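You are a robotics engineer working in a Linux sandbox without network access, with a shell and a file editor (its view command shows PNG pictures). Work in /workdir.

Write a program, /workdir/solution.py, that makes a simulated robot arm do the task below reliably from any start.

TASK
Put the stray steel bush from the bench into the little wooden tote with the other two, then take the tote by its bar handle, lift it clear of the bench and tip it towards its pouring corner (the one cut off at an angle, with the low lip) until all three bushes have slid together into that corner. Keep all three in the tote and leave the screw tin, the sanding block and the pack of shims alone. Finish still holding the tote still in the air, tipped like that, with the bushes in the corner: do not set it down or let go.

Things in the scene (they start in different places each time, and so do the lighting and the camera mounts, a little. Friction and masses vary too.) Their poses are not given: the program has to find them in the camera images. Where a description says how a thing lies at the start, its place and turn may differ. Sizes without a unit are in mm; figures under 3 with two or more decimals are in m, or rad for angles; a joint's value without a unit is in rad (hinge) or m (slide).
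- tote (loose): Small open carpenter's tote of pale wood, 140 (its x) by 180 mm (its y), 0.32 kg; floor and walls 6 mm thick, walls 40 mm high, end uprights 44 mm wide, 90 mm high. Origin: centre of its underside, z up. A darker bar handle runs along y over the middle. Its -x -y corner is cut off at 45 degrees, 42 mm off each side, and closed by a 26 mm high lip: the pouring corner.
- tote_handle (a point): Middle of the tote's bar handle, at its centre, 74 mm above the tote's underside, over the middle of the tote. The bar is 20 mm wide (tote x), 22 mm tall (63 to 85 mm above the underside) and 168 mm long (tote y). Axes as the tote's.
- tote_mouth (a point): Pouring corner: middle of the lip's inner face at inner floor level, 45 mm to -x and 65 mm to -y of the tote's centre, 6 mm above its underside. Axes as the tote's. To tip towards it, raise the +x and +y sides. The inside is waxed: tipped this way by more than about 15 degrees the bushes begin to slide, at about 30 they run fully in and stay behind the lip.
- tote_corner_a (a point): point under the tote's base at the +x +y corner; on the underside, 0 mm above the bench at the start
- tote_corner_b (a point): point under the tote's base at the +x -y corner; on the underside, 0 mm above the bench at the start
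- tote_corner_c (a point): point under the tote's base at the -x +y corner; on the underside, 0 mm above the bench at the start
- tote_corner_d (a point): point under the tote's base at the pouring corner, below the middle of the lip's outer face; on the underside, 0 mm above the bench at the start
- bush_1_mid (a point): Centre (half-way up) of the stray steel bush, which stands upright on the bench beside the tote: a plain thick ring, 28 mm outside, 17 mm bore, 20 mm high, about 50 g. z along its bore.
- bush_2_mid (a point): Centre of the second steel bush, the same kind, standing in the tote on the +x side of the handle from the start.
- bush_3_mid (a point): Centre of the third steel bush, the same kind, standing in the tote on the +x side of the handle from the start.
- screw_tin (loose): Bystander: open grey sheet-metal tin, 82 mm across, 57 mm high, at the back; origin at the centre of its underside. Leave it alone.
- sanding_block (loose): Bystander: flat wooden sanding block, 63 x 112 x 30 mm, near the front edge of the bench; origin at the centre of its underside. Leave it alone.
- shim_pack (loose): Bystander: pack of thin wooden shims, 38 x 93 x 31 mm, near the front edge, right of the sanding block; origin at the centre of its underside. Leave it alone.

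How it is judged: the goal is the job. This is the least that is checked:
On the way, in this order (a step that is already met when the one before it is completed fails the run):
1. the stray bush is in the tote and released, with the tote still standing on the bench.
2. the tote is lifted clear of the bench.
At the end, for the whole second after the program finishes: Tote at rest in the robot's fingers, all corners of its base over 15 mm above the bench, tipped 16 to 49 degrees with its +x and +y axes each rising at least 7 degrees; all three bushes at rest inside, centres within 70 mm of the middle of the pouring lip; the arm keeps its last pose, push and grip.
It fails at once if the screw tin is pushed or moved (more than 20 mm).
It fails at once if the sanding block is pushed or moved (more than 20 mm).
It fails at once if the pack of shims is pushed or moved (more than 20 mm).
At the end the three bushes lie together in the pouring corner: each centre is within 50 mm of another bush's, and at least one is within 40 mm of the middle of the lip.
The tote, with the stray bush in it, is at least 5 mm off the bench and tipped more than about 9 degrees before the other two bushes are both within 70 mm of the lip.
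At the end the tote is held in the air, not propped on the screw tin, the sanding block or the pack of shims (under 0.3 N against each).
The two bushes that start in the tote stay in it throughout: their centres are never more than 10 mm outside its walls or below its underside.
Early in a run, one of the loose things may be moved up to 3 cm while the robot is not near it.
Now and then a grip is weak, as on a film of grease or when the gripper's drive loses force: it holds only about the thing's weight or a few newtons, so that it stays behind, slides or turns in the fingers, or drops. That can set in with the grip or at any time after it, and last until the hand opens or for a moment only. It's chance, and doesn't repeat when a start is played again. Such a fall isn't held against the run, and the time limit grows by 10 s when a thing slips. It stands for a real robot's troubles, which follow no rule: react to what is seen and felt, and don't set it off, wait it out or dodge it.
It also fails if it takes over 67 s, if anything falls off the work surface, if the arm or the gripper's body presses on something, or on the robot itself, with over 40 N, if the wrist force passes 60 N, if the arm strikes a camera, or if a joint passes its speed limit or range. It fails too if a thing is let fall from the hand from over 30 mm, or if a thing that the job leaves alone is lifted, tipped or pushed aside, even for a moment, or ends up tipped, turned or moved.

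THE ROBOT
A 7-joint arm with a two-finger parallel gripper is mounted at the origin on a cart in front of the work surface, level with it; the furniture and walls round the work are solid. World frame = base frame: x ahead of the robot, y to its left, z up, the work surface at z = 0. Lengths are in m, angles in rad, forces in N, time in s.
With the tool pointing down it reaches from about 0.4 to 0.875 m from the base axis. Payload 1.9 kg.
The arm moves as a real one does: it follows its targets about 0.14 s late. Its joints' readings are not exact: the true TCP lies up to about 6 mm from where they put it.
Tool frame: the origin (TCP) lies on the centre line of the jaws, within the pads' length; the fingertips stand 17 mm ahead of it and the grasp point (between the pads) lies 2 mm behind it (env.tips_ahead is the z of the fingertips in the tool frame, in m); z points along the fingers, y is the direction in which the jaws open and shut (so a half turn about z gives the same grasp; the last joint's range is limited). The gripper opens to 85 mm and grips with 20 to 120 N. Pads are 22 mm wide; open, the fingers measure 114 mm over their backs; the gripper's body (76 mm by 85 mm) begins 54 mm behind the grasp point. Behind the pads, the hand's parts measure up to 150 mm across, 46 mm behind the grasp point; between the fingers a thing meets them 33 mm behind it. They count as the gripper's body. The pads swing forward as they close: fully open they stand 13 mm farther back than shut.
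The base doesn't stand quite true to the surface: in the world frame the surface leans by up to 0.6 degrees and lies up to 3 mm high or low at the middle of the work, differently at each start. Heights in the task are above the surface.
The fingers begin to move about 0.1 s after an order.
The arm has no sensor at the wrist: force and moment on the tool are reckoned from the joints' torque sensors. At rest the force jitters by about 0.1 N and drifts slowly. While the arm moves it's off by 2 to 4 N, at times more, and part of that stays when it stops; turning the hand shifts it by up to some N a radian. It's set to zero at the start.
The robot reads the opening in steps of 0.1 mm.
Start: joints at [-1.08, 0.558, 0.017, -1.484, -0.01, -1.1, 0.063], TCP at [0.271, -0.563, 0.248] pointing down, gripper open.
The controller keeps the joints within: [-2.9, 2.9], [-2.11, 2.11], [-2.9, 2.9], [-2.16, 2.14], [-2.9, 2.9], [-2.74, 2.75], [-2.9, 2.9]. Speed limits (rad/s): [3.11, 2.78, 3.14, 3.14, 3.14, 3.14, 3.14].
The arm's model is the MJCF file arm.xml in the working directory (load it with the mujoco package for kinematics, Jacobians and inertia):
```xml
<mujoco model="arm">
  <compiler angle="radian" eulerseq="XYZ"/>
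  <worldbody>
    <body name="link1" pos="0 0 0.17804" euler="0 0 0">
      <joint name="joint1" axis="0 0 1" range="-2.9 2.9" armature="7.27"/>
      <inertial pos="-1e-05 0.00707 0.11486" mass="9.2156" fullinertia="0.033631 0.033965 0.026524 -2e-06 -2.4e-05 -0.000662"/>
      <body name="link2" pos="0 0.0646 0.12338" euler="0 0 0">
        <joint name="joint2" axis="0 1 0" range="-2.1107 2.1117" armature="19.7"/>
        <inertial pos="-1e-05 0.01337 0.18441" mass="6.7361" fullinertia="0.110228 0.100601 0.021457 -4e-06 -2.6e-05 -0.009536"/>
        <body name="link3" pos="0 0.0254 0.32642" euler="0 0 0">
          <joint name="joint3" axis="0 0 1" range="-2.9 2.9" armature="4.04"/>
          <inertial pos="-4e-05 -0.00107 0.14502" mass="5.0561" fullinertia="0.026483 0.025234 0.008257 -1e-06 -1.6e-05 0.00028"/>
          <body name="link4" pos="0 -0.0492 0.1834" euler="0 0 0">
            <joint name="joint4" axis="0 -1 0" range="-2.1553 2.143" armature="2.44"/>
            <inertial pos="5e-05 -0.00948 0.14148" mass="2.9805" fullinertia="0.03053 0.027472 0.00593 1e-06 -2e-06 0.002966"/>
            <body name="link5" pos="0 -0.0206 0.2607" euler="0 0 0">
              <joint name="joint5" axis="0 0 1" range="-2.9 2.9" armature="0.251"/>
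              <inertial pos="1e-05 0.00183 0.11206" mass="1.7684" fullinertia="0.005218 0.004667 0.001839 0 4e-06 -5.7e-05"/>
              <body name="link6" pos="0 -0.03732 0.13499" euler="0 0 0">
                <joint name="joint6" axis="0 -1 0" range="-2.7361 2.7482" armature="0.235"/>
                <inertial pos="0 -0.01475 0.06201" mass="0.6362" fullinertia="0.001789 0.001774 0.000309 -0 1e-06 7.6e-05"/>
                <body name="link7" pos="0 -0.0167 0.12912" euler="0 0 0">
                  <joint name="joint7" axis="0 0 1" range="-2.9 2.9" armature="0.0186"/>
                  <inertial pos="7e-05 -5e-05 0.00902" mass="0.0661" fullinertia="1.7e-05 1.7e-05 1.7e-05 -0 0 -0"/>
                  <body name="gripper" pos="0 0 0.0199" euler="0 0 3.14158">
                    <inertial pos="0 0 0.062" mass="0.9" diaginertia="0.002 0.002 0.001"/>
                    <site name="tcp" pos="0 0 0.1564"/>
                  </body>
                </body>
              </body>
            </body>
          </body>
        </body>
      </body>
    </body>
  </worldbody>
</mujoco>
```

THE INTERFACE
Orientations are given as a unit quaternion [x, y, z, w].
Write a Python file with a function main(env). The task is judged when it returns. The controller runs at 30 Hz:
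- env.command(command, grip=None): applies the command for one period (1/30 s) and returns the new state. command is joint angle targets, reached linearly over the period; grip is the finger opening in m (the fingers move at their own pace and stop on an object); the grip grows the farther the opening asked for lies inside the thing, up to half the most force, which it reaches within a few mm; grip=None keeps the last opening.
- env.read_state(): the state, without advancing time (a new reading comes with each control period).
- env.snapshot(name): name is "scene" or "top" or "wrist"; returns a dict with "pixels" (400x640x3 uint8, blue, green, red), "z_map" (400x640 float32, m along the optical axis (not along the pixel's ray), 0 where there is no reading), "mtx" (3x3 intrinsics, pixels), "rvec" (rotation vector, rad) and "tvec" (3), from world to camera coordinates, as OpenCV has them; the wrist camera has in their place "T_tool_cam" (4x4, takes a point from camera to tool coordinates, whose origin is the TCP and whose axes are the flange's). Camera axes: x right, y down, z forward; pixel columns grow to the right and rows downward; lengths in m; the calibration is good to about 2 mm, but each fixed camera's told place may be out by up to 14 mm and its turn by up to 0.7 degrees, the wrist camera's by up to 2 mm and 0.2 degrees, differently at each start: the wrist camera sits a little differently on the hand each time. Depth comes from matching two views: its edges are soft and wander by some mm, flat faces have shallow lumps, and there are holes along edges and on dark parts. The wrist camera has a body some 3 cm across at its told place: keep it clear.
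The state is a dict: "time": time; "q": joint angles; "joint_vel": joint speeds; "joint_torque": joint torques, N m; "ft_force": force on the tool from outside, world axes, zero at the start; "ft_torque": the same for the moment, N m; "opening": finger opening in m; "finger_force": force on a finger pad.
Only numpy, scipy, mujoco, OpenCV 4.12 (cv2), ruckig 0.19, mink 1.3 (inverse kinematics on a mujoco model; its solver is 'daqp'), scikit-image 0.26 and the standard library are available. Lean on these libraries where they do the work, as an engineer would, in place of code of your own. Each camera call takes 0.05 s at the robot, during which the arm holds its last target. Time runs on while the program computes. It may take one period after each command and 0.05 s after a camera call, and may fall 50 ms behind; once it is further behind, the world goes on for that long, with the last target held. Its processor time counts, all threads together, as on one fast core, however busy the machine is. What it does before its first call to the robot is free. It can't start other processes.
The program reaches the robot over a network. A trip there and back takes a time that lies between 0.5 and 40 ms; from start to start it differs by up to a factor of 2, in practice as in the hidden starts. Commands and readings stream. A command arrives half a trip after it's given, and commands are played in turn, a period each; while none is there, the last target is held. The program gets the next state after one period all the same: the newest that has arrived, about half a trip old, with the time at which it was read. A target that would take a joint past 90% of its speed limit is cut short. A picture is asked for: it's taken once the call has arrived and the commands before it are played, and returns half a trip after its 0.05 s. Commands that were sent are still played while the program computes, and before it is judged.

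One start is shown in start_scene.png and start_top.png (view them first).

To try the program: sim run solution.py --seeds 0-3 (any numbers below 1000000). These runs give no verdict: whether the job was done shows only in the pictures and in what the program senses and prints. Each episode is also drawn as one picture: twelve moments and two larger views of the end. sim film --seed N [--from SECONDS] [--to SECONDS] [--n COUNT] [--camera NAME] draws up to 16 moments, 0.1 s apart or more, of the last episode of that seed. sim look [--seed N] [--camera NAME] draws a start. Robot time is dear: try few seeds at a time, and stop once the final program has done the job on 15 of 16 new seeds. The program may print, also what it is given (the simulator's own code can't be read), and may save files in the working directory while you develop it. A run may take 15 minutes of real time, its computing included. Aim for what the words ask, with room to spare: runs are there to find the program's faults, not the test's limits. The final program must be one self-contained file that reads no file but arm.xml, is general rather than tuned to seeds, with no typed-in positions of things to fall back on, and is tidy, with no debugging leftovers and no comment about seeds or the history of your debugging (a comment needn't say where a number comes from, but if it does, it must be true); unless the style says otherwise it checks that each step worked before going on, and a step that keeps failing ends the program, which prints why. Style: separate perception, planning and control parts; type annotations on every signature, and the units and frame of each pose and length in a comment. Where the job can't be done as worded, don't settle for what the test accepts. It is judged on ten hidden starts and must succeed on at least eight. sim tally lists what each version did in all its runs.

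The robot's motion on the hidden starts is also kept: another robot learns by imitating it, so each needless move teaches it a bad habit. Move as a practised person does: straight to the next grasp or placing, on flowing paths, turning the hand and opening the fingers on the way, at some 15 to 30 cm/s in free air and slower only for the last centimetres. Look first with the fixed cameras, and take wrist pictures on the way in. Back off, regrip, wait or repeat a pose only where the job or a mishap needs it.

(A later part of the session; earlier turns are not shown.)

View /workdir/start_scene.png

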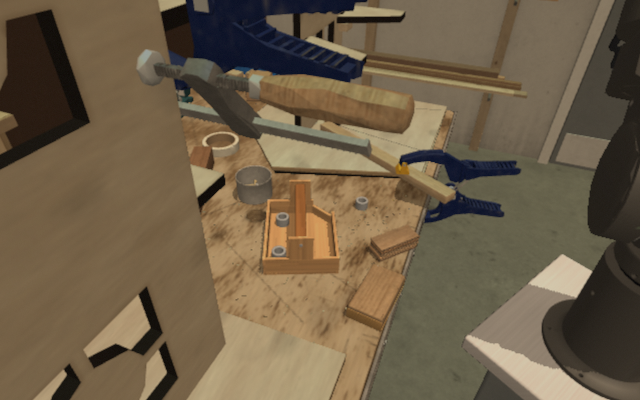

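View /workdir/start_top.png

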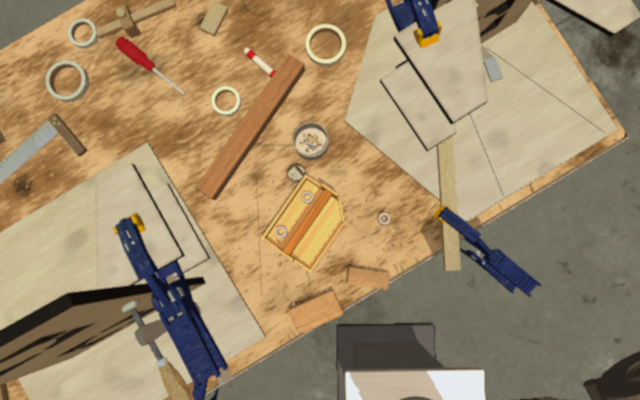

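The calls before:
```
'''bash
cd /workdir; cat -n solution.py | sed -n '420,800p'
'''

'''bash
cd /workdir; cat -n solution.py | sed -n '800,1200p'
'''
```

```text
   420	        inside = (row >= 0) & (row < view.depth.shape[0]) & (column >= 0) & (column < view.depth.shape[1])
   421	        row, column = row * inside, column * inside
   422	        height = transform(np.linalg.inv(tote), view.points[row, column])[..., 2]
   423	        warmth = view.warmth[row, column]
   424	        open_to_view = inside & view.valid[row, column] & (height < 0.036) & (height > -0.005)
   425	        if not open_to_view.any():
   426	            return
   427	        cold = warmth < np.percentile(warmth[open_to_view], 60) - 0.22
   428	        steel = open_to_view & cold
   429	        wood = (open_to_view & ~cold & (height < 0.024)).sum(axis=1)
   430	        self.maybe_taken &= wood < 5
   431	        # Steel counts most where it is as high as a top face.
   432	        score = (steel * np.clip((height - FLOOR_TOP) / 0.018, 0, 1)).sum(axis=1) - 1.5 * wood
   433	        for spot in self.SPOTS[np.argsort(-score)[:np.sum(score > 5.5)]]:
   434	            if len(self.centres) < 3 and (np.linalg.norm(self.centres - spot, axis=1) > 0.024).all():
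   435	                self.centres = np.vstack([self.centres, spot])
   436	
   437	    def complete(self) -> bool:
   438	        return len(self.centres) == 3
   439	
   440	    def has_stray(self) -> bool:
   441	        """Whether the third bush is in, given that the first two start on the +x side."""
   442	        return self.complete() or bool((self.centres[:, 0] < -0.02).any())
   443	
   444	    def gathered(self) -> bool:
   445	        """Whether the bushes lie together at the lip, with none left on the way along the low walls."""
   446	        from_mouth = np.linalg.norm(self.centres - MOUTH, axis=1)
   447	        if len(from_mouth) == 0 or from_mouth.max() > 0.064 or from_mouth.min() > 0.036:
   448	            return False
   449	        if self.complete():
   450	            apart = np.linalg.norm(self.centres[:, None] - self.centres, axis=2) + np.eye(3)
   451	            return bool(apart.min(axis=1).max() < 0.046)
   452	        unseen = self.SPOTS[self.maybe_taken & ((self.SPOTS[:, 0] < -0.049) | (self.SPOTS[:, 1] < -0.069))]
   453	        return bool((np.linalg.norm(unseen - MOUTH, axis=1) < 0.068).all())
   454	
   455	
   456	class Clutter:
   457	    """Distances to whatever stands on the bench, each thing taken as solid from its top down."""
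   458	
   459	    TOPS = np.r_[np.arange(0.010, 0.11, 0.010), np.arange(0.15, 0.7, 0.05), 1.0]  # m above the bench
   460	
   461	    def __init__(self, points: Array, level: float, centre: Array, radius: float) -> None:
   462	        size = int(2 * radius / CELL)
   463	        self.origin = np.array([*(centre[:2] - radius), level])  # m, world: the map's low corner
   464	        heights = height_map(points, self.origin[:2], size, -1.0) - level
   465	        heights = cv2.medianBlur(heights.astype(np.float32), 3)
   466	        self.tops = self.TOPS[1:np.searchsorted(self.TOPS, heights.max()) + 2]
   467	        self.spread = np.stack([  # m, level distance to the cells that reach into each layer
   468	            cv2.distanceTransform((heights < bottom).astype(np.uint8), cv2.DIST_L2, 5) * CELL
   469	            for bottom in self.TOPS[:len(self.tops)]], axis=-1)
   470	
   471	    def gap(self, spheres: Array) -> float:
   472	        """Least gap (m) between the clutter and spheres given as world x, y, z, radius (m)."""
   473	        local = spheres[:, :3] - self.origin
   474	        row, column = np.clip(local[:, :2] / CELL, 0, len(self.spread) - 1).astype(int).T
   475	        above = np.maximum(local[:, 2:] - self.tops, 0)
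   476	        return float((np.hypot(self.spread[row, column], above).min(axis=1) - spheres[:, 3]).min())
   477	
   478	
   479	# ======================================================================================
   480	# Planning
   481	# ======================================================================================
   482	
   483	CARRY_HEIGHT = 0.135  # m, TCP above the bench: a held bush then clears the tote's uprights
   484	BUSH_GRIP_HEIGHT = 0.007 + TIPS_AHEAD  # m, TCP above the foot of the bush it grips
   485	DROP_SPOT = np.array([-0.040, 0.0, FLOOR_TOP + 0.003])  # m, tote frame: the bush's foot at release
   486	TIP_ANGLE = np.radians(35)
   487	STEEP_ANGLE = np.radians(41)  # for bushes that stick on the way
   488	TIP_AXIS = np.array([1.0, -1.0, 0.0]) / np.sqrt(2)  # tote frame, along the lip
   489	TIP_CLEARANCE = 0.040  # m, tipped tote's lowest edge above the bench
   490	ARM_GAP = 0.030  # m, wanted between the arm and the clutter
   491	FINGER_GAP = 0.010  # m, wanted between the fingers and the clutter
   492	LANDING_GAP = 0.020  # m, wanted between the clutter and the place under the lifted tote
   493	JOINT_GAP = 0.08  # rad, wanted between a joint and its limit
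   494	SWIVELS = (-0.8, -0.4, 0.0, 0.4, 0.8, 1.2)  # rad
   495	
   496	
   497	class Arm:
   498	    """The arm's kinematics."""
   499	
   500	    def __init__(self) -> None:
   501	        self.model = mujoco.MjModel.from_xml_path("arm.xml")
   502	        self.state = mink.Configuration(self.model)
   503	        self.reach = mink.FrameTask("tcp", "site", position_cost=1.0, orientation_cost=0.3)
   504	        self.posture = mink.PostureTask(self.model, cost=[0, 0, 0.01, 0, 0, 0, 0])
   505	        self.limits = [mink.ConfigurationLimit(self.model, min_distance_from_limits=0.025)]
   506	
   507	    def tool(self, q: Array) -> Pose:
   508	        """Tool pose (world) at joint angles q (rad)."""
   509	        self.state.update(q)
   510	        return self.state.get_transform_frame_to_world("tcp", "site").as_matrix()
   511	
   512	    def solve(self, waypoint: Waypoint, q: Array) -> Array:
   513	        """Joint angles (rad) for a waypoint, found from joint angles q (rad)."""
   514	        self.state.update(q)
   515	        self.reach.set_target(mink.SE3.from_matrix(tool_pose(waypoint)))
   516	        self.posture.set_target(np.eye(7)[2] * waypoint[6])
   517	        for _ in range(8):
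   518	            step = mink.solve_ik(self.state, [self.reach, self.posture], 1.0, "daqp",
   519	                                 damping=1e-5, limits=self.limits)
   520	            size = np.abs(step).max()  # rad
   521	            self.state.integrate_inplace(step * 0.5 / max(size, 0.5), 1.0)
   522	            if size < 0.005:
   523	                break
   524	        return self.state.q
   525	
   526	    def spheres(self, q: Array) -> Array:
   527	        """Spheres round the links at joint angles q (rad): world x, y, z, radius (m)."""
   528	        self.state.update(q)
   529	        return np.vstack([placed(self.state.get_transform_frame_to_world(link, "body").as_matrix(), spheres)
   530	                          for link, spheres in LINK_SPHERES.items()])
   531	
   532	
   533	@dataclass
   534	class TipPlan:
   535	    """How to hold and tip the tote, relative to where it stands."""
   536	
   537	    grasp: Pose  # tool in the tote frame
   538	    grasp_swivel: float  # rad
   539	    landing: Pose  # in the standing tote's frame: where the tipped tote would land if it slipped
   540	    clearance: float  # m, tipped tote's lowest edge above the bench
   541	    end_swivel: float  # rad
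   542	
   543	    def hold(self, tote: Pose) -> Waypoint:
   544	        """The hand on the bar of the standing tote."""
   545	        return as_waypoint(tote @ self.grasp, self.grasp_swivel)
   546	
   547	    def lifted(self, tote: Pose) -> Waypoint:
   548	        """The hand once the tote is off the bench, still level."""
   549	        return self.hold(make_pose([0, 0, self.clearance - 0.008]) @ tote)
   550	
   551	    def end(self, tote: Pose) -> Waypoint:
   552	        """The hand once the tote, standing at `tote`, is raised and pivoted on its lip."""
   553	        pivot = make_pose(LIP_FOOT + [0, 0, self.clearance], TIP_ANGLE * TIP_AXIS) @ make_pose(-LIP_FOOT)
   554	        return as_waypoint(levelled(tote) @ self.landing @ pivot @ self.grasp, self.end_swivel)
   555	
   556	
   557	class Planner:
   558	    """Chooses grasps and routes. A check gives the share of the wanted gap that an option lacks."""
   559	
   560	    def __init__(self, arm: Arm, clutter: Clutter, keep_moving: Callable[[], None]) -> None:
   561	        self.arm = arm
   562	        self.clutter = clutter
   563	        self.keep_moving = keep_moving
   564	
   565	    def _choose(self, options: list[tuple[float, Option]], checks: list[Callable[[Option], float]],
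   566	                what: str) -> Option:
   567	        """Of (effort, option) pairs, the one that best trades effort against lacking room."""
   568	        best, best_cost = None, np.inf
   569	        for cost, option in sorted(options, key=lambda pair: pair[0]):
   570	            if cost >= best_cost:
   571	                break
   572	            for check in checks:
   573	                self.keep_moving()
   574	                lack = max(check(option), 0.0)
   575	                cost += 15 * lack ** 2 if lack < 1 else np.inf
   576	                if cost >= best_cost:
   577	                    break
   578	            else:
   579	                best, best_cost = option, cost
   580	        if best is None:
   581	            raise Failure(f"there is no room to {what}")
   582	        return best
   583	
   584	    def _wrist_lack(self, *waypoints: Waypoint) -> float:
   585	        spheres = np.vstack([placed(tool_pose(waypoint), WRIST_SPHERES) for waypoint in waypoints])
   586	        return 1 - self.clutter.gap(spheres) / ARM_GAP
   587	
   588	    def _arm_lack(self, *waypoints: Waypoint) -> float:
   589	        """Worst lack of room for the links and joints along a row of nearby waypoints."""
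   590	        x, y, *_, yaw, swivel = waypoints[0]
   591	        bearing = np.arctan2(y, x)
   592	        q = np.array([bearing - 0.6 * swivel, 0.6, swivel, -1.8, -0.5 * swivel, -0.8,  # elbow up
   593	                      np.clip(bearing - yaw + 0.5 * swivel, -2.8, 2.8)])
   594	        lack = -np.inf
   595	        for waypoint in waypoints:
   596	            q = self.arm.solve(waypoint, q)
   597	            if np.abs(self.arm.tool(q) - tool_pose(waypoint)).max() > 0.002:
   598	                return np.inf
   599	            lack = max(lack, 1 - self.clutter.gap(self.arm.spheres(q)) / ARM_GAP,
   600	                       1 - np.abs(self.arm.model.jnt_range - q[:, None]).min() / JOINT_GAP,
   601	                       1 + q[5] / 0.25)  # the wrist stays bent, away from its singularity
   602	            if lack >= 1:
   603	                break
   604	        return lack
   605	
   606	    def route(self, start: Waypoint, end: Waypoint, doubt: float) -> list[Waypoint]:
   607	        """Waypoints after `start`: straight to `end`, or bowed round the clutter and ending beside it.
   608	
   609	        `doubt` (m) is how far the clutter may lie from where the map has it.
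   610	        """
   611	        via = start + (end - start) * max(0.5, 1 - 0.13 / (np.linalg.norm((end - start)[:3]) + 1e-6))
   612	        x, y = via[:2] / np.linalg.norm(via[:2])
   613	        ways = np.pad([[-x, -y], [x, y], [y, -x], [-y, x]], ((0, 0), (0, 5)))
   614	        ends = [(0.0, end)] + [(3.0, end + 0.03 * way) for way in ways]
   615	        options = [(cost, [last]) for cost, last in ends]
   616	        options += [(cost + 1 + bow / 0.03, [via + bow * way, last])
   617	                    for (cost, last), way, bow in itertools.product(ends, ways, (0.03, 0.06, 0.10))]
   618	
   619	        def samples(legs: list[Waypoint]) -> list[Waypoint]:
   620	            return [sample for a, b in itertools.pairwise([start, *legs])
   621	                    for sample in np.linspace(a, b, 5 + int(np.linalg.norm(b[:3] - a[:3]) / 0.05))[1:]]
   622	
   623	        return self._choose(options, [lambda legs: self._wrist_lack(*samples(legs)) + doubt / ARM_GAP,
   624	                                      lambda legs: self._arm_lack(*samples(legs)[-8:])], "move the hand")
   625	
   626	    def bush_grasp(self, bush: Bush, nearby: Clutter, like: Waypoint) -> Waypoint:
   627	        """The hand round the bush with room for the fingers, turned and leant much as `like`."""
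   628	        yaws = like[5] + np.radians(np.arange(-180, 180, 15))
   629	        if bush.axis is not None:
   630	            yaws = bush.axis + np.radians([0, 90, 180, 270])
   631	        middle = bush.foot + [0, 0, BUSH_HEIGHT / 2]
   632	        options = []
   633	        for yaw, pitch in itertools.product(yaws, np.radians([0, -6, 6, -12, 12])):
   634	            tool = (make_pose(middle, (0.0, 0.0, yaw)) @ make_pose(np.zeros(3), (0.0, pitch, 0.0))
   635	                    @ make_pose([0, 0, BUSH_GRIP_HEIGHT - BUSH_HEIGHT / 2], (np.pi, 0.0, 0.0)))
   636	            grasp = as_waypoint(tool, 0.0)
   637	            effort = 1.5 * abs(grasp[5] - like[5]) + 6 * abs(pitch) + 3 * np.linalg.norm(grasp[3:5] - like[3:5])
   638	            options += [(effort + 2 * abs(swivel - like[6]), np.r_[grasp[:6], swivel]) for swivel in SWIVELS]
   639	        top = bush.foot[2] + CARRY_HEIGHT
   640	        return self._choose(options, [
   641	            lambda grasp: 0.7 * (1 - nearby.gap(placed(tool_pose(grasp), FINGER_SPHERES)) / FINGER_GAP),
   642	            lambda grasp: self._wrist_lack(grasp, at_height(grasp, top)),
   643	            lambda grasp: self._arm_lack(grasp, at_height(grasp, top))], "grasp the bush")
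   644	
   645	    def release(self, tote: Pose, bush_in_tool: Pose, like: Waypoint) -> Waypoint:
   646	        """The hand with the bush just above the free half of the tray, jaws along the bar.
   647	
   648	        `bush_in_tool` is in the tool frame, with its origin at the bush's foot and z up.
   649	        """
   650	        options = []
   651	        for turn, along, across in itertools.product((0.0, np.pi), np.radians([0, -6, 6, -12, 12]),
   652	                                                     np.radians([0, -6, 5])):
   653	            tool = tote @ tool_pose(np.array([0, 0, 0, along, across, turn, 0]))
   654	            bush = tool @ bush_in_tool
   655	            slant = np.linalg.norm(bush[:2, 2])
   656	            tool[:3, 3] += transform(tote, DROP_SPOT + [0, 0, BUSH_RADIUS * slant]) - bush[:3, 3]
   657	            spot = as_waypoint(tool, 0.0)
   658	            effort = abs(spot[5] - like[5]) + 10 * slant + 8 * abs(along) + 16 * abs(across)
   659	            options += [(effort + 2 * abs(swivel - like[6]), np.r_[spot[:6], swivel]) for swivel in SWIVELS]
   660	        top = tote[2, 3] + CARRY_HEIGHT
   661	        return self._choose(options, [lambda spot: self._wrist_lack(spot, at_height(spot, top)),
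   662	                                      lambda spot: self._arm_lack(spot, at_height(spot, top))],
   663	                            "put the bush in the tote")
   664	
   665	    def tip(self, tote: Pose, nearby: Clutter, like: Waypoint) -> TipPlan:
   666	        """The plainest grasp of the bar and tipped pose that the arm can reach, coming from `like`."""
   667	        top = tote[2, 3] + CARRY_HEIGHT
   668	        holds = []
   669	        for side, lean in itertools.product((-1, 1), np.radians([0, 10, 20, 30])):
   670	            # Side -1 puts the wrist camera over the pouring end; the lean is away from that end.
   671	            grasp = tool_pose(np.array([*BAR_CENTRE, -lean, 0.0, side * np.pi / 2, 0.0]))
   672	            costs = []
   673	            for swivel in SWIVELS:
   674	                self.keep_moving()
   675	                hold = as_waypoint(tote @ grasp, swivel)
   676	                ends = hold, at_height(hold, top)
   677	                lack = max(self._wrist_lack(*ends), self._arm_lack(*ends), 0.0)
   678	                if lack < 1:
   679	                    costs.append((15 * lack ** 2 + 4 * lean + 2 * abs(hold[5] - like[5]) + (side + 1)
   680	                                  + abs(swivel - like[6]), swivel))
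   681	            if costs:
   682	                holds.append((*min(costs), grasp))
   683	        outline = np.vstack([np.linspace(a, b, 8) for a, b in zip(BASE_OUTLINE, np.roll(BASE_OUTLINE, 1, 0))])
   684	        outline = np.c_[outline, np.zeros(len(outline))]
   685	        landings = []
   686	        for x, y, swing in itertools.product(*[np.linspace(-0.06, 0.06, 5)] * 2, np.radians([0, -20, 20, 40, 60])):
   687	            self.keep_moving()
   688	            landing = make_pose([x, y, 0.0], (0.0, 0.0, swing))
   689	            halfway = make_pose([x / 2, y / 2, 0.0], (0.0, 0.0, swing / 2))
   690	            swept = np.vstack([placed(tote @ landing, outline), placed(tote @ halfway, outline)])
   691	            lack = max(1 - min(self.clutter.gap(swept), nearby.gap(swept)) / LANDING_GAP, 0.0)
   692	            landings.append((8 * lack ** 2 + np.hypot(x, y) / 0.04 + 3 * abs(swing), landing, lack))
   693	        options = [(hold_cost + landing_cost + rise / 0.015 + 1.5 * abs(swivel - hold_swivel),
   694	                    TipPlan(grasp, hold_swivel, landing, TIP_CLEARANCE + rise, swivel))
   695	                   for hold_cost, hold_swivel, grasp in holds for landing_cost, landing, lack in landings
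   696	                   for rise in (0.0, 0.035) if rise or lack < 0.7 for swivel in SWIVELS]
   697	
   698	        def wrist_lack(plan: TipPlan) -> float:
   699	            end = plan.end(tote)
   700	            wrist = transform(tool_pose(end), WRIST_SPHERES[4, :3])
   701	            folded = np.linalg.norm(wrist - SHOULDER) < SHORTEST_REACH + 0.045 * plan.end_swivel
   702	            return np.inf if folded else self._wrist_lack(end)
   703	
   704	        def arm_lack(plan: TipPlan) -> float:
   705	            return self._arm_lack(*np.linspace(plan.end(tote), plan.lifted(tote), 6))
   706	
   707	        return self._choose(options, [wrist_lack, arm_lack], "tip the tote")
   708	
   709	    def retilt(self, start: Waypoint, rotation: Array) -> Waypoint:
   710	        """The hand turned from `start` by a rotation vector (rad, world), raised a little."""
   711	        options = []
   712	        for x, y, z, swivel in itertools.product(*[(0.0, -0.03, 0.03)] * 2, (0.015, 0.04), (0.0, -0.4, 0.4)):
   713	            tool = make_pose(start[:3] + [x, y, z], rotation) @ make_pose(-start[:3]) @ tool_pose(start)
   714	            options.append((40 * np.linalg.norm([x, y, z]) + abs(swivel), as_waypoint(tool, start[6] + swivel)))
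   715	        return self._choose(options, [self._wrist_lack, self._arm_lack], "tip the tote further")
   716	
   717	    def set_down(self, hold: Waypoint, tote_in_tool: Pose, home: Pose) -> Waypoint:
   718	        """The hand with a slipped tote just above the bench at `home`, as near level as can be."""
   719	        level = as_waypoint(home @ np.linalg.inv(tote_in_tool), hold[6])
   720	        options = []
   721	        for share in (1.0, 0.7, 0.4, 0.0):
   722	            waypoint = hold + share * (level - hold)
   723	            lowest = transform(tool_pose(waypoint) @ tote_in_tool, BASE_OUTLINE)[:, 2].min()
   724	            options.append((4 * (1 - share), at_height(waypoint, waypoint[2] + home[2, 3] + 0.002 - lowest)))
   725	        return self._choose(options, [self._wrist_lack, self._arm_lack], "set the tote down")
   726	
   727	
   728	# ======================================================================================
   729	# Control
   730	# ======================================================================================
   731	
   732	PERIOD = 1 / 30  # s
   733	FREE_SPEED = 0.28  # m/s
   734	TIP_SPEED = 0.19  # m/s
   735	ACCELERATION = 0.8  # m/s^2
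   736	JERK = 5.0  # m/s^3
   737	BLEND = FREE_SPEED / ACCELERATION + ACCELERATION / JERK  # s of overlap that keeps the speed up
   738	JOINT_SPEED = 1.9  # rad/s: the strokes are slowed to keep every joint about this slow
   739	YAW_LEVER = 0.17  # m: a turn of one radian is paced like a move of this length
   740	LEAN_LEVER = 0.50  # m: the same for leaning the hand
   741	SWIVEL_LEVER = 0.28  # m: the same for swinging the elbow
   742	ARM_LAG = 0.14  # s
   743	PICTURE_AGE = 0.06  # s, from a wrist picture to the state read after it
   744	BUMP_FORCE = 16.0  # N, a quick rise in the force on the tool that means something is in the way
   745	SQUEEZE_FORCE = 40.0  # N, the same while the closing pads press a thing against the bench
   746	FIRM_GRIP = 10.0  # N on a pad
   747	
   748	
   749	@dataclass
   750	class Stroke:
   751	    """One straight rest-to-rest move. Overlapping strokes add up to a flowing path."""
   752	
   753	    change: Waypoint
   754	    progress: ruckig.Trajectory  # from 0 to 1
   755	    clock: float = 0.0  # s
   756	
   757	    def still_to_go(self) -> Waypoint:
   758	        return self.change * (1 - self.progress.at_time(self.clock)[0][0])
   759	
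   760	
   761	class Robot:
   762	    """Streams joint targets, works the gripper, takes pictures and watches force and grip."""
   763	
   764	    def __init__(self, env: Any, arm: Arm) -> None:
   765	        self.env = env
   766	        self.arm = arm
   767	        self.timing = ruckig.Ruckig(1)
   768	        self.state = env.read_state()
   769	        self.q = np.array(self.state["q"])  # rad, last target
   770	        self.goal = self.measured()  # where the running strokes end
   771	        self.strokes: list[Stroke] = []
   772	        self.pace = 1.0  # share of real time at which the strokes run
   773	        self.grip: float | None = None  # m, opening asked for
   774	        self.holding = False
   775	        self.least_opening = 0.0  # m: the fingers only get this close if the thing is gone
   776	        self.usual_force = np.zeros(3)  # N, world: slow average of the force on the tool
   777	        self.squeezing_until = 0.0  # s
   778	        self.last_call = time.process_time()  # s
   779	
   780	    def measured(self) -> Waypoint:
   781	        """Where the joints' readings put the hand."""
   782	        return as_waypoint(self.arm.tool(self.state["q"]), self.state["q"][2])
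   783	
   784	    def go(self, target: Waypoint, speed: float = FREE_SPEED) -> None:
   785	        """Start a stroke (speed in m/s) from the present goal, on top of those still running."""
   786	        change = target - self.goal
   787	        length = max(np.linalg.norm(change[:3]), LEAN_LEVER * np.linalg.norm(change[3:5]),
   788	                     YAW_LEVER * abs(change[5]), SWIVEL_LEVER * abs(change[6]), 1e-4)  # m
   789	        request = ruckig.InputParameter(1)
   790	        request.current_position, request.target_position = [0.0], [1.0]
   791	        request.max_velocity = [speed / length]
   792	        request.max_acceleration = [ACCELERATION / length]
   793	        request.max_jerk = [JERK / length]
   794	        progress = ruckig.Trajectory(1)
   795	        self.timing.calculate(request, progress)
   796	        self.strokes.append(Stroke(change, progress))
   797	        self.goal = target.copy()
   798	
   799	    def _send(self, seconds: float) -> Waypoint:
   800	        """Advance the strokes' clocks and command the resulting target for one period."""
```

```text
   800	        """Advance the strokes' clocks and command the resulting target for one period."""
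   801	        for stroke in self.strokes:
   802	            stroke.clock += seconds * self.pace
   803	        self.strokes = [s for s in self.strokes if s.clock < s.progress.duration]
   804	        target = self.goal - sum(stroke.still_to_go() for stroke in self.strokes)
   805	        before, self.q = self.q, self.arm.solve(target, self.q)
   806	        fastest = np.abs(self.q - before).max() / PERIOD  # rad/s
   807	        self.pace = min(1.0, self.pace * min(1.1, JOINT_SPEED / (fastest + 1e-9)))
   808	        self.state = self.env.command(self.q, self.grip)
   809	        self.last_call = time.process_time()
   810	        return target
   811	
   812	    def step(self) -> None:
   813	        """One control period; stops and raises Mishap on a collision or a lost grip."""
   814	        before = self.state["ft_force"]
   815	        self._send(PERIOD)
   816	        surplus = (self.state["ft_force"] + before) / 2 - self.usual_force
   817	        squeezing = self.state["time"] < self.squeezing_until
   818	        if np.linalg.norm(surplus) > (SQUEEZE_FORCE if squeezing else BUMP_FORCE):
   819	            self.strokes, self.goal = [], self.measured()
   820	            self.squeezing_until = self.state["time"] + 0.8
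   821	            self.usual_force = self.usual_force + surplus / 2
   822	            raise Bump(f"the hand met something with {np.linalg.norm(surplus):.0f} N")
   823	        if not squeezing:
   824	            self.usual_force = self.usual_force + surplus * PERIOD / 0.5
   825	        if self.holding and self._empty():
   826	            self.holding = False
   827	            self.brake()
   828	            raise Mishap("the thing slipped out of the fingers")
   829	
   830	    def brake(self) -> None:
   831	        """Slow to a stop along the present path."""
   832	        for pace in (0.85, 0.65, 0.45, 0.25, 0.1):
   833	            target = self._send(pace * PERIOD)
   834	        self.strokes, self.goal = [], target
   835	
   836	    def run(self, until_left: float = 0.0) -> None:
   837	        """Play the strokes until they have no more than `until_left` (s) to go."""
   838	        while any(s.progress.duration - s.clock > until_left for s in self.strokes):
   839	            self.step()
   840	
   841	    def follow(self, legs: list[Waypoint]) -> None:
   842	        """Start along a route, rounding its corners; the last leg is left running."""
   843	        for leg in legs[:-1]:
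   844	            self.go(leg)
   845	            self.run(BLEND)
   846	        self.go(legs[-1])
   847	
   848	    def wait(self, seconds: float) -> None:
   849	        for _ in range(round(seconds / PERIOD)):
   850	            self.step()
   851	
   852	    def keep_moving(self) -> None:
   853	        """Called during long computations, so that the stream of targets does not run dry."""
   854	        if self.strokes and time.process_time() - self.last_call > 0.6 * PERIOD:
   855	            self.step()
   856	
   857	    def look(self, name: str) -> View:
   858	        """Take a picture; the arm may be moving."""
   859	        before = self.state
   860	        shot = self.env.snapshot(name)
   861	        self.state = self.env.read_state()
   862	        self.last_call = time.process_time()
   863	        back = min(PICTURE_AGE / max(self.state["time"] - before["time"], 1e-3), 1.0)
   864	        q = self.state["q"] + back * (before["q"] - self.state["q"])
   865	        return View(shot, self.arm.tool(q))
   866	
   867	    def _empty(self) -> bool:
   868	        return self.state["opening"] < self.least_opening and self.state["finger_force"] < FIRM_GRIP
   869	
   870	    def close_on(self, opening: float, widest: float, what: str) -> None:
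   871	        """Ask for an opening (m), and check that a thing up to `widest` (m) is held firmly."""
   872	        self.grip = opening
   873	        self.least_opening = max(opening + 0.0004, widest / 2)
   874	        openings = []
   875	        for _ in range(45):
   876	            self.squeezing_until = self.state["time"] + 0.6
   877	            self.step()
   878	            openings.append(self.state["opening"])
   879	            steady = 2 if self.state["finger_force"] > FIRM_GRIP else 9  # periods
   880	            if len(openings) > 9 and np.ptp(openings[-steady:]) < 0.0005:
   881	                break
   882	        if self._empty() or openings[-1] > widest + 0.004:
   883	            raise Mishap(f"the fingers stopped at {openings[-1] * 1000:.0f} mm, not on the {what}")
   884	        if self.state["finger_force"] < FIRM_GRIP:
   885	            raise Mishap(f"the grip on the {what} is weak")
   886	        self.holding = True
   887	
   888	    def let_go(self) -> None:
   889	        """Open the fingers and go on as soon as they are clear."""
   890	        self.holding, self.grip = False, OPENING
   891	        for _ in range(45):
   892	            if self.state["opening"] > 2 * BUSH_RADIUS + 0.006:
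   893	                return
   894	            self.step()
   895	        raise Failure("the fingers do not open")
   896	
   897	
   898	# ======================================================================================
   899	# The job
   900	# ======================================================================================
   901	
   902	TRIES = 6
   903	TIME_LIMIT = 67.0  # s
   904	BUSH_SQUEEZE = 0.0025  # m: a full grip would flex the fingers and press the bush into the bench
   905	TOP_CAMERA_DOUBT = 0.018  # m, allowed for until a wrist picture has shown its error
   906	# How long before the end of a stroke the next thing starts (s):
   907	LOOK_LEAD = 0.20  # the wrist picture, once the hand has slowed
   908	LINE_UP_LEAD = 0.42  # the descent, while the hand lines up
   909	GRIP_LEAD = 0.07  # the order to close, which the fingers follow late
   910	RISE_LEAD = 0.38  # the move sideways, once a rise has nearly cleared the tote
   911	
   912	
   913	class Job:
   914	    """The steps of the task, their checks and the recovery from mishaps."""
   915	
   916	    def __init__(self, robot: Robot, finder: ToteFinder) -> None:
   917	        self.robot = robot
   918	        self.finder = finder
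   919	        view = robot.look("top")
   920	        tote = finder.search(view, view.on_level(view.intrinsics[:2, 2], 0.0), 0.28)
   921	        if tote is None:
   922	            raise Failure("the top camera does not show the tote")
   923	        self.tote = tote  # world, as it stands on the bench
   924	        self.stray = self._stray_in(view, tote[:3, 3], 0.40)  # None once it is in the tote
   925	        if self.stray is None:
   926	            raise Failure("the top camera does not show the stray bush")
   927	        points = view.solid(1)
   928	        points = points[(points[:, 2] > tote[2, 3] + 0.005) & (np.hypot(*points[:, :2].T) > 0.25)]
   929	        points = points[cKDTree(robot.arm.spheres(robot.q)[:, :3]).query(points)[0] > 0.13]
   930	        self.nearby = self._round_bush(points)
   931	        points = self._without_tote(self._without_bush(points))
   932	        self.planner = Planner(robot.arm, Clutter(points, tote[2, 3], tote[:3, 3] * 0.8, 0.55), robot.keep_moving)
   933	        self.first_view = view
   934	        self.top_error: Array | None = None  # m, world: from the top camera's points to true ones
   935	        self.bush_in_tool: Pose | None = None  # tool frame, while the bush is held
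   936	        self.tote_in_tool: Pose | None = None  # tool frame, while the tote is held
   937	        self.all_in = False  # the stray bush has been seen in the tote
   938	        self.plan: TipPlan | None = None
   939	
   940	    def _stray_in(self, view: View, centre: Array, radius: float) -> Bush | None:
   941	        """The bush outside the tote that is nearest `centre` (m, world), within `radius` (m)."""
   942	        to_tote = np.linalg.inv(self.tote)
   943	        return next((bush for bush in find_bushes(view, centre, radius)
   944	                     if not over_tote(transform(to_tote, bush.foot), 0.0)), None)
   945	
   946	    def _without_bush(self, points: Array) -> Array:
   947	        own = np.linalg.norm(points[:, :2] - self.stray.foot[:2], axis=1) < BUSH_RADIUS + 0.009
   948	        return points[~own | (points[:, 2] > self.stray.foot[2] + 0.03)]
   949	
   950	    def _without_tote(self, points: Array) -> Array:
   951	        local = transform(np.linalg.inv(self.tote), points)
   952	        return points[~over_tote(local, 0.010) | (local[:, 2] > 0.11)]
   953	
   954	    def _round_bush(self, points: Array) -> Clutter:
   955	        """What the fingers must keep clear of at the stray bush, from world points (m)."""
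   956	        low = points[points[:, 2] < self.stray.foot[2] + 0.10]
   957	        return Clutter(self._without_bush(low), self.stray.foot[2], self.stray.foot, 0.12)
   958	
   959	    def _locate_tote(self, view: View) -> bool:
   960	        """Update the standing tote's pose from a wrist view; False if the view does not show it."""
   961	        for radius, yaw_range in ((0.06, 0.2), (0.14, np.pi)):
   962	            guess = self.finder.search(view, self.tote[:3, 3], radius, yaw_of(self.tote), yaw_range)
   963	            if guess is not None:
   964	                pose, explained = self.finder.fit(view, guess)
   965	                if explained > 0.7 and pose[2, 2] > np.cos(0.3):
   966	                    self.tote = levelled(pose) if pose[2, 2] > np.cos(0.04) else pose
   967	                    return True
   968	        return False
   969	
   970	    def _hover(self, waypoint: Waypoint) -> Waypoint:
   971	        return at_height(waypoint, self.tote[2, 3] + CARRY_HEIGHT)
   972	
   973	    def _approach(self, waypoint: Waypoint) -> View:
   974	        """Move over a waypoint and take a wrist picture on arriving."""
   975	        doubt = TOP_CAMERA_DOUBT if self.top_error is None else 0.0
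   976	        self.robot.follow(self.planner.route(self.robot.goal, self._hover(waypoint), doubt))
   977	        self.robot.run(LOOK_LEAD)
   978	        return self.robot.look("wrist")
   979	
   980	    def _descend(self, waypoint: Waypoint) -> None:
   981	        """Start down to a waypoint, lining up with it during the first part of the way."""
   982	        self.robot.go(at_height(waypoint, self.robot.goal[2]))
   983	        self.robot.run(LINE_UP_LEAD)
   984	        self.robot.go(waypoint)
   985	
   986	    def _rise(self) -> None:
   987	        """Go straight up, returning as soon as the fingers are above the tote."""
   988	        self.robot.go(self._hover(self.robot.goal))
   989	        self.robot.run(RISE_LEAD)
   990	
   991	    def pick_bush(self) -> None:
   992	        robot, planner = self.robot, self.planner
   993	        robot.grip = OPENING
   994	        like = robot.goal
   995	        if self.top_error is None:
   996	            like = np.array([*self.stray.foot, 0.0, 0.0, yaw_of(self.tote), 0.0])
   997	        grasp = planner.bush_grasp(self.stray, self.nearby, like)
   998	        view = self._approach(grasp)
   999	        if self.top_error is None:
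  1000	            self.top_error = camera_error(self.first_view, view, self.stray.foot)
  1001	            planner.clutter.origin += self.top_error
  1002	            self.tote = make_pose(self.top_error) @ self.tote
  1003	        self._locate_tote(view)
  1004	        stray = self._stray_in(view, self.stray.foot, 0.09)
  1005	        if stray is None:
  1006	            raise Mishap("the bush is not where it was seen")
  1007	        self.stray = stray
  1008	        self.nearby = self._round_bush(view.solid(3))
  1009	        grasp = planner.bush_grasp(stray, self.nearby, grasp)
  1010	        self._descend(grasp)
  1011	        robot.run(GRIP_LEAD)
  1012	        narrowest = 2 * BUSH_RADIUS if stray.axis is None else BUSH_HEIGHT
  1013	        robot.close_on(narrowest - BUSH_SQUEEZE, 2 * BUSH_RADIUS, "bush")
  1014	        self.bush_in_tool = np.linalg.inv(tool_pose(grasp)) @ make_pose(stray.foot)
  1015	        self._rise()
  1016	
  1017	    def place_bush(self) -> None:
  1018	        robot, planner = self.robot, self.planner
  1019	        spot = planner.release(self.tote, self.bush_in_tool, robot.goal)
  1020	        view = self._approach(spot)
  1021	        if not self._locate_tote(view):
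  1022	            raise Mishap("the wrist camera does not show the tote")
  1023	        height = BUSH_HEIGHT if self.stray.axis is None else 2 * BUSH_RADIUS
  1024	        slide = slide_in_fingers(view, view.tool @ self.bush_in_tool, height)
  1025	        spot = planner.release(self.tote, self.bush_in_tool @ make_pose([0, 0, -max(slide, -0.002)]), spot)
  1026	        try:
  1027	            self._descend(spot)
  1028	            robot.run()
  1029	        except Bump:
  1030	            if robot.goal[2] > spot[2] + 0.015:
  1031	                raise
  1032	        robot.let_go()
  1033	        self.stray = self.bush_in_tool = None
  1034	        robot.go(self._hover(robot.goal))
  1035	        self._plan_tip(view)
  1036	        robot.run(RISE_LEAD)
  1037	
  1038	    def _plan_tip(self, view: View) -> None:
  1039	        points = view.solid(3)
  1040	        points = self._without_tote(points[points[:, 2] < self.tote[2, 3] + 0.08])
  1041	        nearby = Clutter(points, self.tote[2, 3], self.tote[:3, 3], 0.24)
  1042	        self.plan = self.planner.tip(self.tote, nearby, self.robot.goal)
  1043	
  1044	    def _census(self, view: View, tote: Pose, enough: Callable[[TrayCensus], bool]) -> TrayCensus:
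  1045	        """Find the bushes in the tote in a wrist view and, until that is enough, in the fixed ones."""
  1046	        census = TrayCensus()
  1047	        census.add(view, tote)
  1048	        for name in ("scene", "top"):
  1049	            if enough(census):
  1050	                break
  1051	            fixed, pose = self.robot.look(name), tote
  1052	            for _ in range(3):  # the fixed cameras' own error is taken out by fitting the tote afresh
  1053	                pose, explained = self.finder.fit(fixed, pose)
  1054	            if explained > 0.6:
  1055	                census.add(fixed, pose)
  1056	        return census
  1057	
  1058	    def grasp_tote(self) -> None:
  1059	        robot = self.robot
  1060	        planned_for = self.tote
  1061	        view = self._approach(self.plan.hold(self.tote))
  1062	        if not self._locate_tote(view):
  1063	            raise Mishap("the wrist camera does not show the tote")
  1064	        if not self.all_in and not self._census(view, self.tote, TrayCensus.has_stray).has_stray():
  1065	            raise Mishap("the stray bush is not seen in the tote")
  1066	        self.all_in = True
  1067	        if np.abs(self.tote - planned_for)[:3, 3].max() > 0.01:
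  1068	            self._plan_tip(view)
  1069	        self._descend(self.plan.hold(self.tote))
  1070	        robot.run(GRIP_LEAD)
  1071	        robot.close_on(0.0, BAR_WIDTH, "bar")
  1072	        self.tote_in_tool = np.linalg.inv(self.plan.grasp)
  1073	
  1074	    def tip_tote(self) -> None:
  1075	        robot = self.robot
  1076	        robot.go(self.plan.lifted(self.tote))
  1077	        robot.run(0.35)
  1078	        robot.go(self.plan.end(self.tote), TIP_SPEED)
  1079	        robot.run()
  1080	
  1081	    def _follow_held_tote(self) -> tuple[View, float]:
  1082	        """Measure the tote in the fingers; returns the view and how far its base has moved (m)."""
  1083	        view = self.robot.look("wrist")
  1084	        before = self.tote_in_tool
  1085	        best, best_share = None, 0.6
  1086	        for swing in np.radians([0, -12, 12, -25, 25, -40, 40]):  # about the jaws' axis
  1087	            guess = view.tool @ make_pose(np.zeros(3), (0.0, swing, 0.0)) @ before
  1088	            pose, explained = self.finder.fit(view, self.finder.fit(view, guess)[0])
  1089	            if explained > best_share:
  1090	                best, best_share = pose, explained
  1091	            if best_share > 0.85:
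  1092	                break
  1093	        if best is None:
  1094	            raise Mishap("the wrist camera does not show the tote in the fingers")
  1095	        self.tote_in_tool = np.linalg.inv(view.tool) @ best
  1096	        moved = transform(self.tote_in_tool, BASE_OUTLINE) - transform(before, BASE_OUTLINE)
  1097	        return view, float(np.linalg.norm(moved, axis=1).max())
  1098	
  1099	    def confirm_pour(self) -> None:
  1100	        """Check that the tote is held still and tipped with the bushes at its lip; coax them if not."""
  1101	        robot = self.robot
  1102	        for heading in np.radians([33, 57, 45, np.nan]):  # of the next try's slope, from tote -x to -y
  1103	            robot.wait(ARM_LAG + 0.1)
  1104	            _, slipped = self._follow_held_tote()
  1105	            robot.wait(0.3)
  1106	            view, creep = self._follow_held_tote()
  1107	            if slipped > 0.015 or creep > 0.002 or robot.state["finger_force"] < FIRM_GRIP:
  1108	                raise Mishap("the tote is slipping in the fingers")
  1109	            tote = view.tool @ self.tote_in_tool
  1110	            tilt = np.arccos(tote[2, 2])
  1111	            clearance = transform(tote, BASE_OUTLINE)[:, 2].min() - self.tote[2, 3]
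  1112	            if not np.radians(22) < tilt < np.radians(46) or tote[2, :2].min() < 0.2 or clearance < 0.022:
  1113	                raise Mishap("the tote does not hang as planned")
  1114	            census = self._census(view, tote, lambda seen: seen.complete() or seen.gathered())
  1115	            if census.gathered():
  1116	                print(f"Done: tote tipped {np.degrees(tilt):.0f} degrees, {clearance * 1000:.0f} mm clear; "
  1117	                      f"bushes seen at {np.rint(np.linalg.norm(census.centres - MOUTH, axis=1) * 1000)} mm "
  1118	                      "from the lip.")
  1119	                return
  1120	            if not np.isnan(heading):
  1121	                up = np.r_[np.sin(STEEP_ANGLE) * np.array([np.cos(heading), np.sin(heading)]), np.cos(STEEP_ANGLE)]
  1122	                robot.go(self.planner.retilt(robot.goal, np.cross(tote[:3, :3] @ up, [0, 0, 1])), TIP_SPEED)
  1123	                robot.run()
  1124	        raise Failure("the bushes are not seen to gather in the corner")
  1125	
  1126	    def _set_tote_down(self) -> None:
  1127	        robot = self.robot
  1128	        rest = self.planner.set_down(self.plan.hold(self.tote), self.tote_in_tool, self.tote)
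  1129	        try:
  1130	            robot.go(at_height(rest, min(rest[2] + 0.03, robot.goal[2])), TIP_SPEED)
  1131	            robot.run(0.2)
  1132	            robot.go(rest, 0.05)
  1133	            robot.run()
  1134	        except Bump:
  1135	            if robot.goal[2] > rest[2] + 0.025:
  1136	                raise
  1137	
  1138	    def recover(self) -> None:
  1139	        """After a mishap: free the hand, lift it clear and find out where things now are."""
  1140	        robot = self.robot
  1141	        if robot.holding and self.bush_in_tool is not None:
  1142	            self._rise()
  1143	            robot.run()
  1144	            self._locate_tote(robot.look("wrist"))
  1145	            return
  1146	        had_tote = self.tote_in_tool is not None
  1147	        if robot.holding:
  1148	            self._set_tote_down()
  1149	        robot.let_go()
  1150	        self.bush_in_tool = self.tote_in_tool = None
  1151	        if had_tote:
  1152	            if robot.goal[2] < self.tote[2, 3] + 0.11:
  1153	                self._rise()
  1154	            robot.go(self._hover(self.plan.hold(self.tote)))
  1155	        else:
  1156	            self._rise()
  1157	        robot.run()
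  1158	        robot.wait(ARM_LAG)
  1159	        view = robot.look("wrist")
  1160	        self._locate_tote(view)
  1161	        self._seek_stray(view)
  1162	        if self.stray is None:
  1163	            self._plan_tip(view)
  1164	
  1165	    def _seek_stray(self, wrist: View) -> None:
  1166	        """Look for a bush on the bench: in a wrist view, then, if one is missing, in the fixed ones."""
  1167	        view, hand = wrist, self.robot.goal[:3]
  1168	        self.stray = self._stray_in(view, hand, 0.35)
  1169	        if self.stray is None and self._census(view, self.tote, TrayCensus.complete).complete():
  1170	            return
  1171	        for name in ("top", "scene"):
  1172	            if self.stray is None:
  1173	                view = self.robot.look(name)
  1174	                view.shift(camera_error(view, wrist, hand))
  1175	                self.stray = self._stray_in(view, self.tote[:3, 3], 0.40)
  1176	        if self.stray is not None:
  1177	            self.all_in = False
  1178	            self.nearby = self._round_bush(view.solid(view.stride(self.stray.foot)))
  1179	
  1180	    def run(self) -> None:
  1181	        """Do the job, taking it up again after each mishap."""
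  1182	        for attempt in range(TRIES):
  1183	            try:
  1184	                if attempt:
  1185	                    self.recover()
  1186	                if self.stray is not None:
  1187	                    if self.bush_in_tool is None:
  1188	                        self.pick_bush()
  1189	                    self.place_bush()
  1190	                self.grasp_tote()
  1191	                self.tip_tote()
  1192	                self.confirm_pour()
  1193	                return
  1194	            except Mishap as mishap:
  1195	                print(f"At {self.robot.state['time']:.1f} s: {mishap}.")
  1196	                if self.robot.state["time"] > TIME_LIMIT:
  1197	                    break
  1198	        raise Failure("the job kept going wrong")
  1199	
  1200
```

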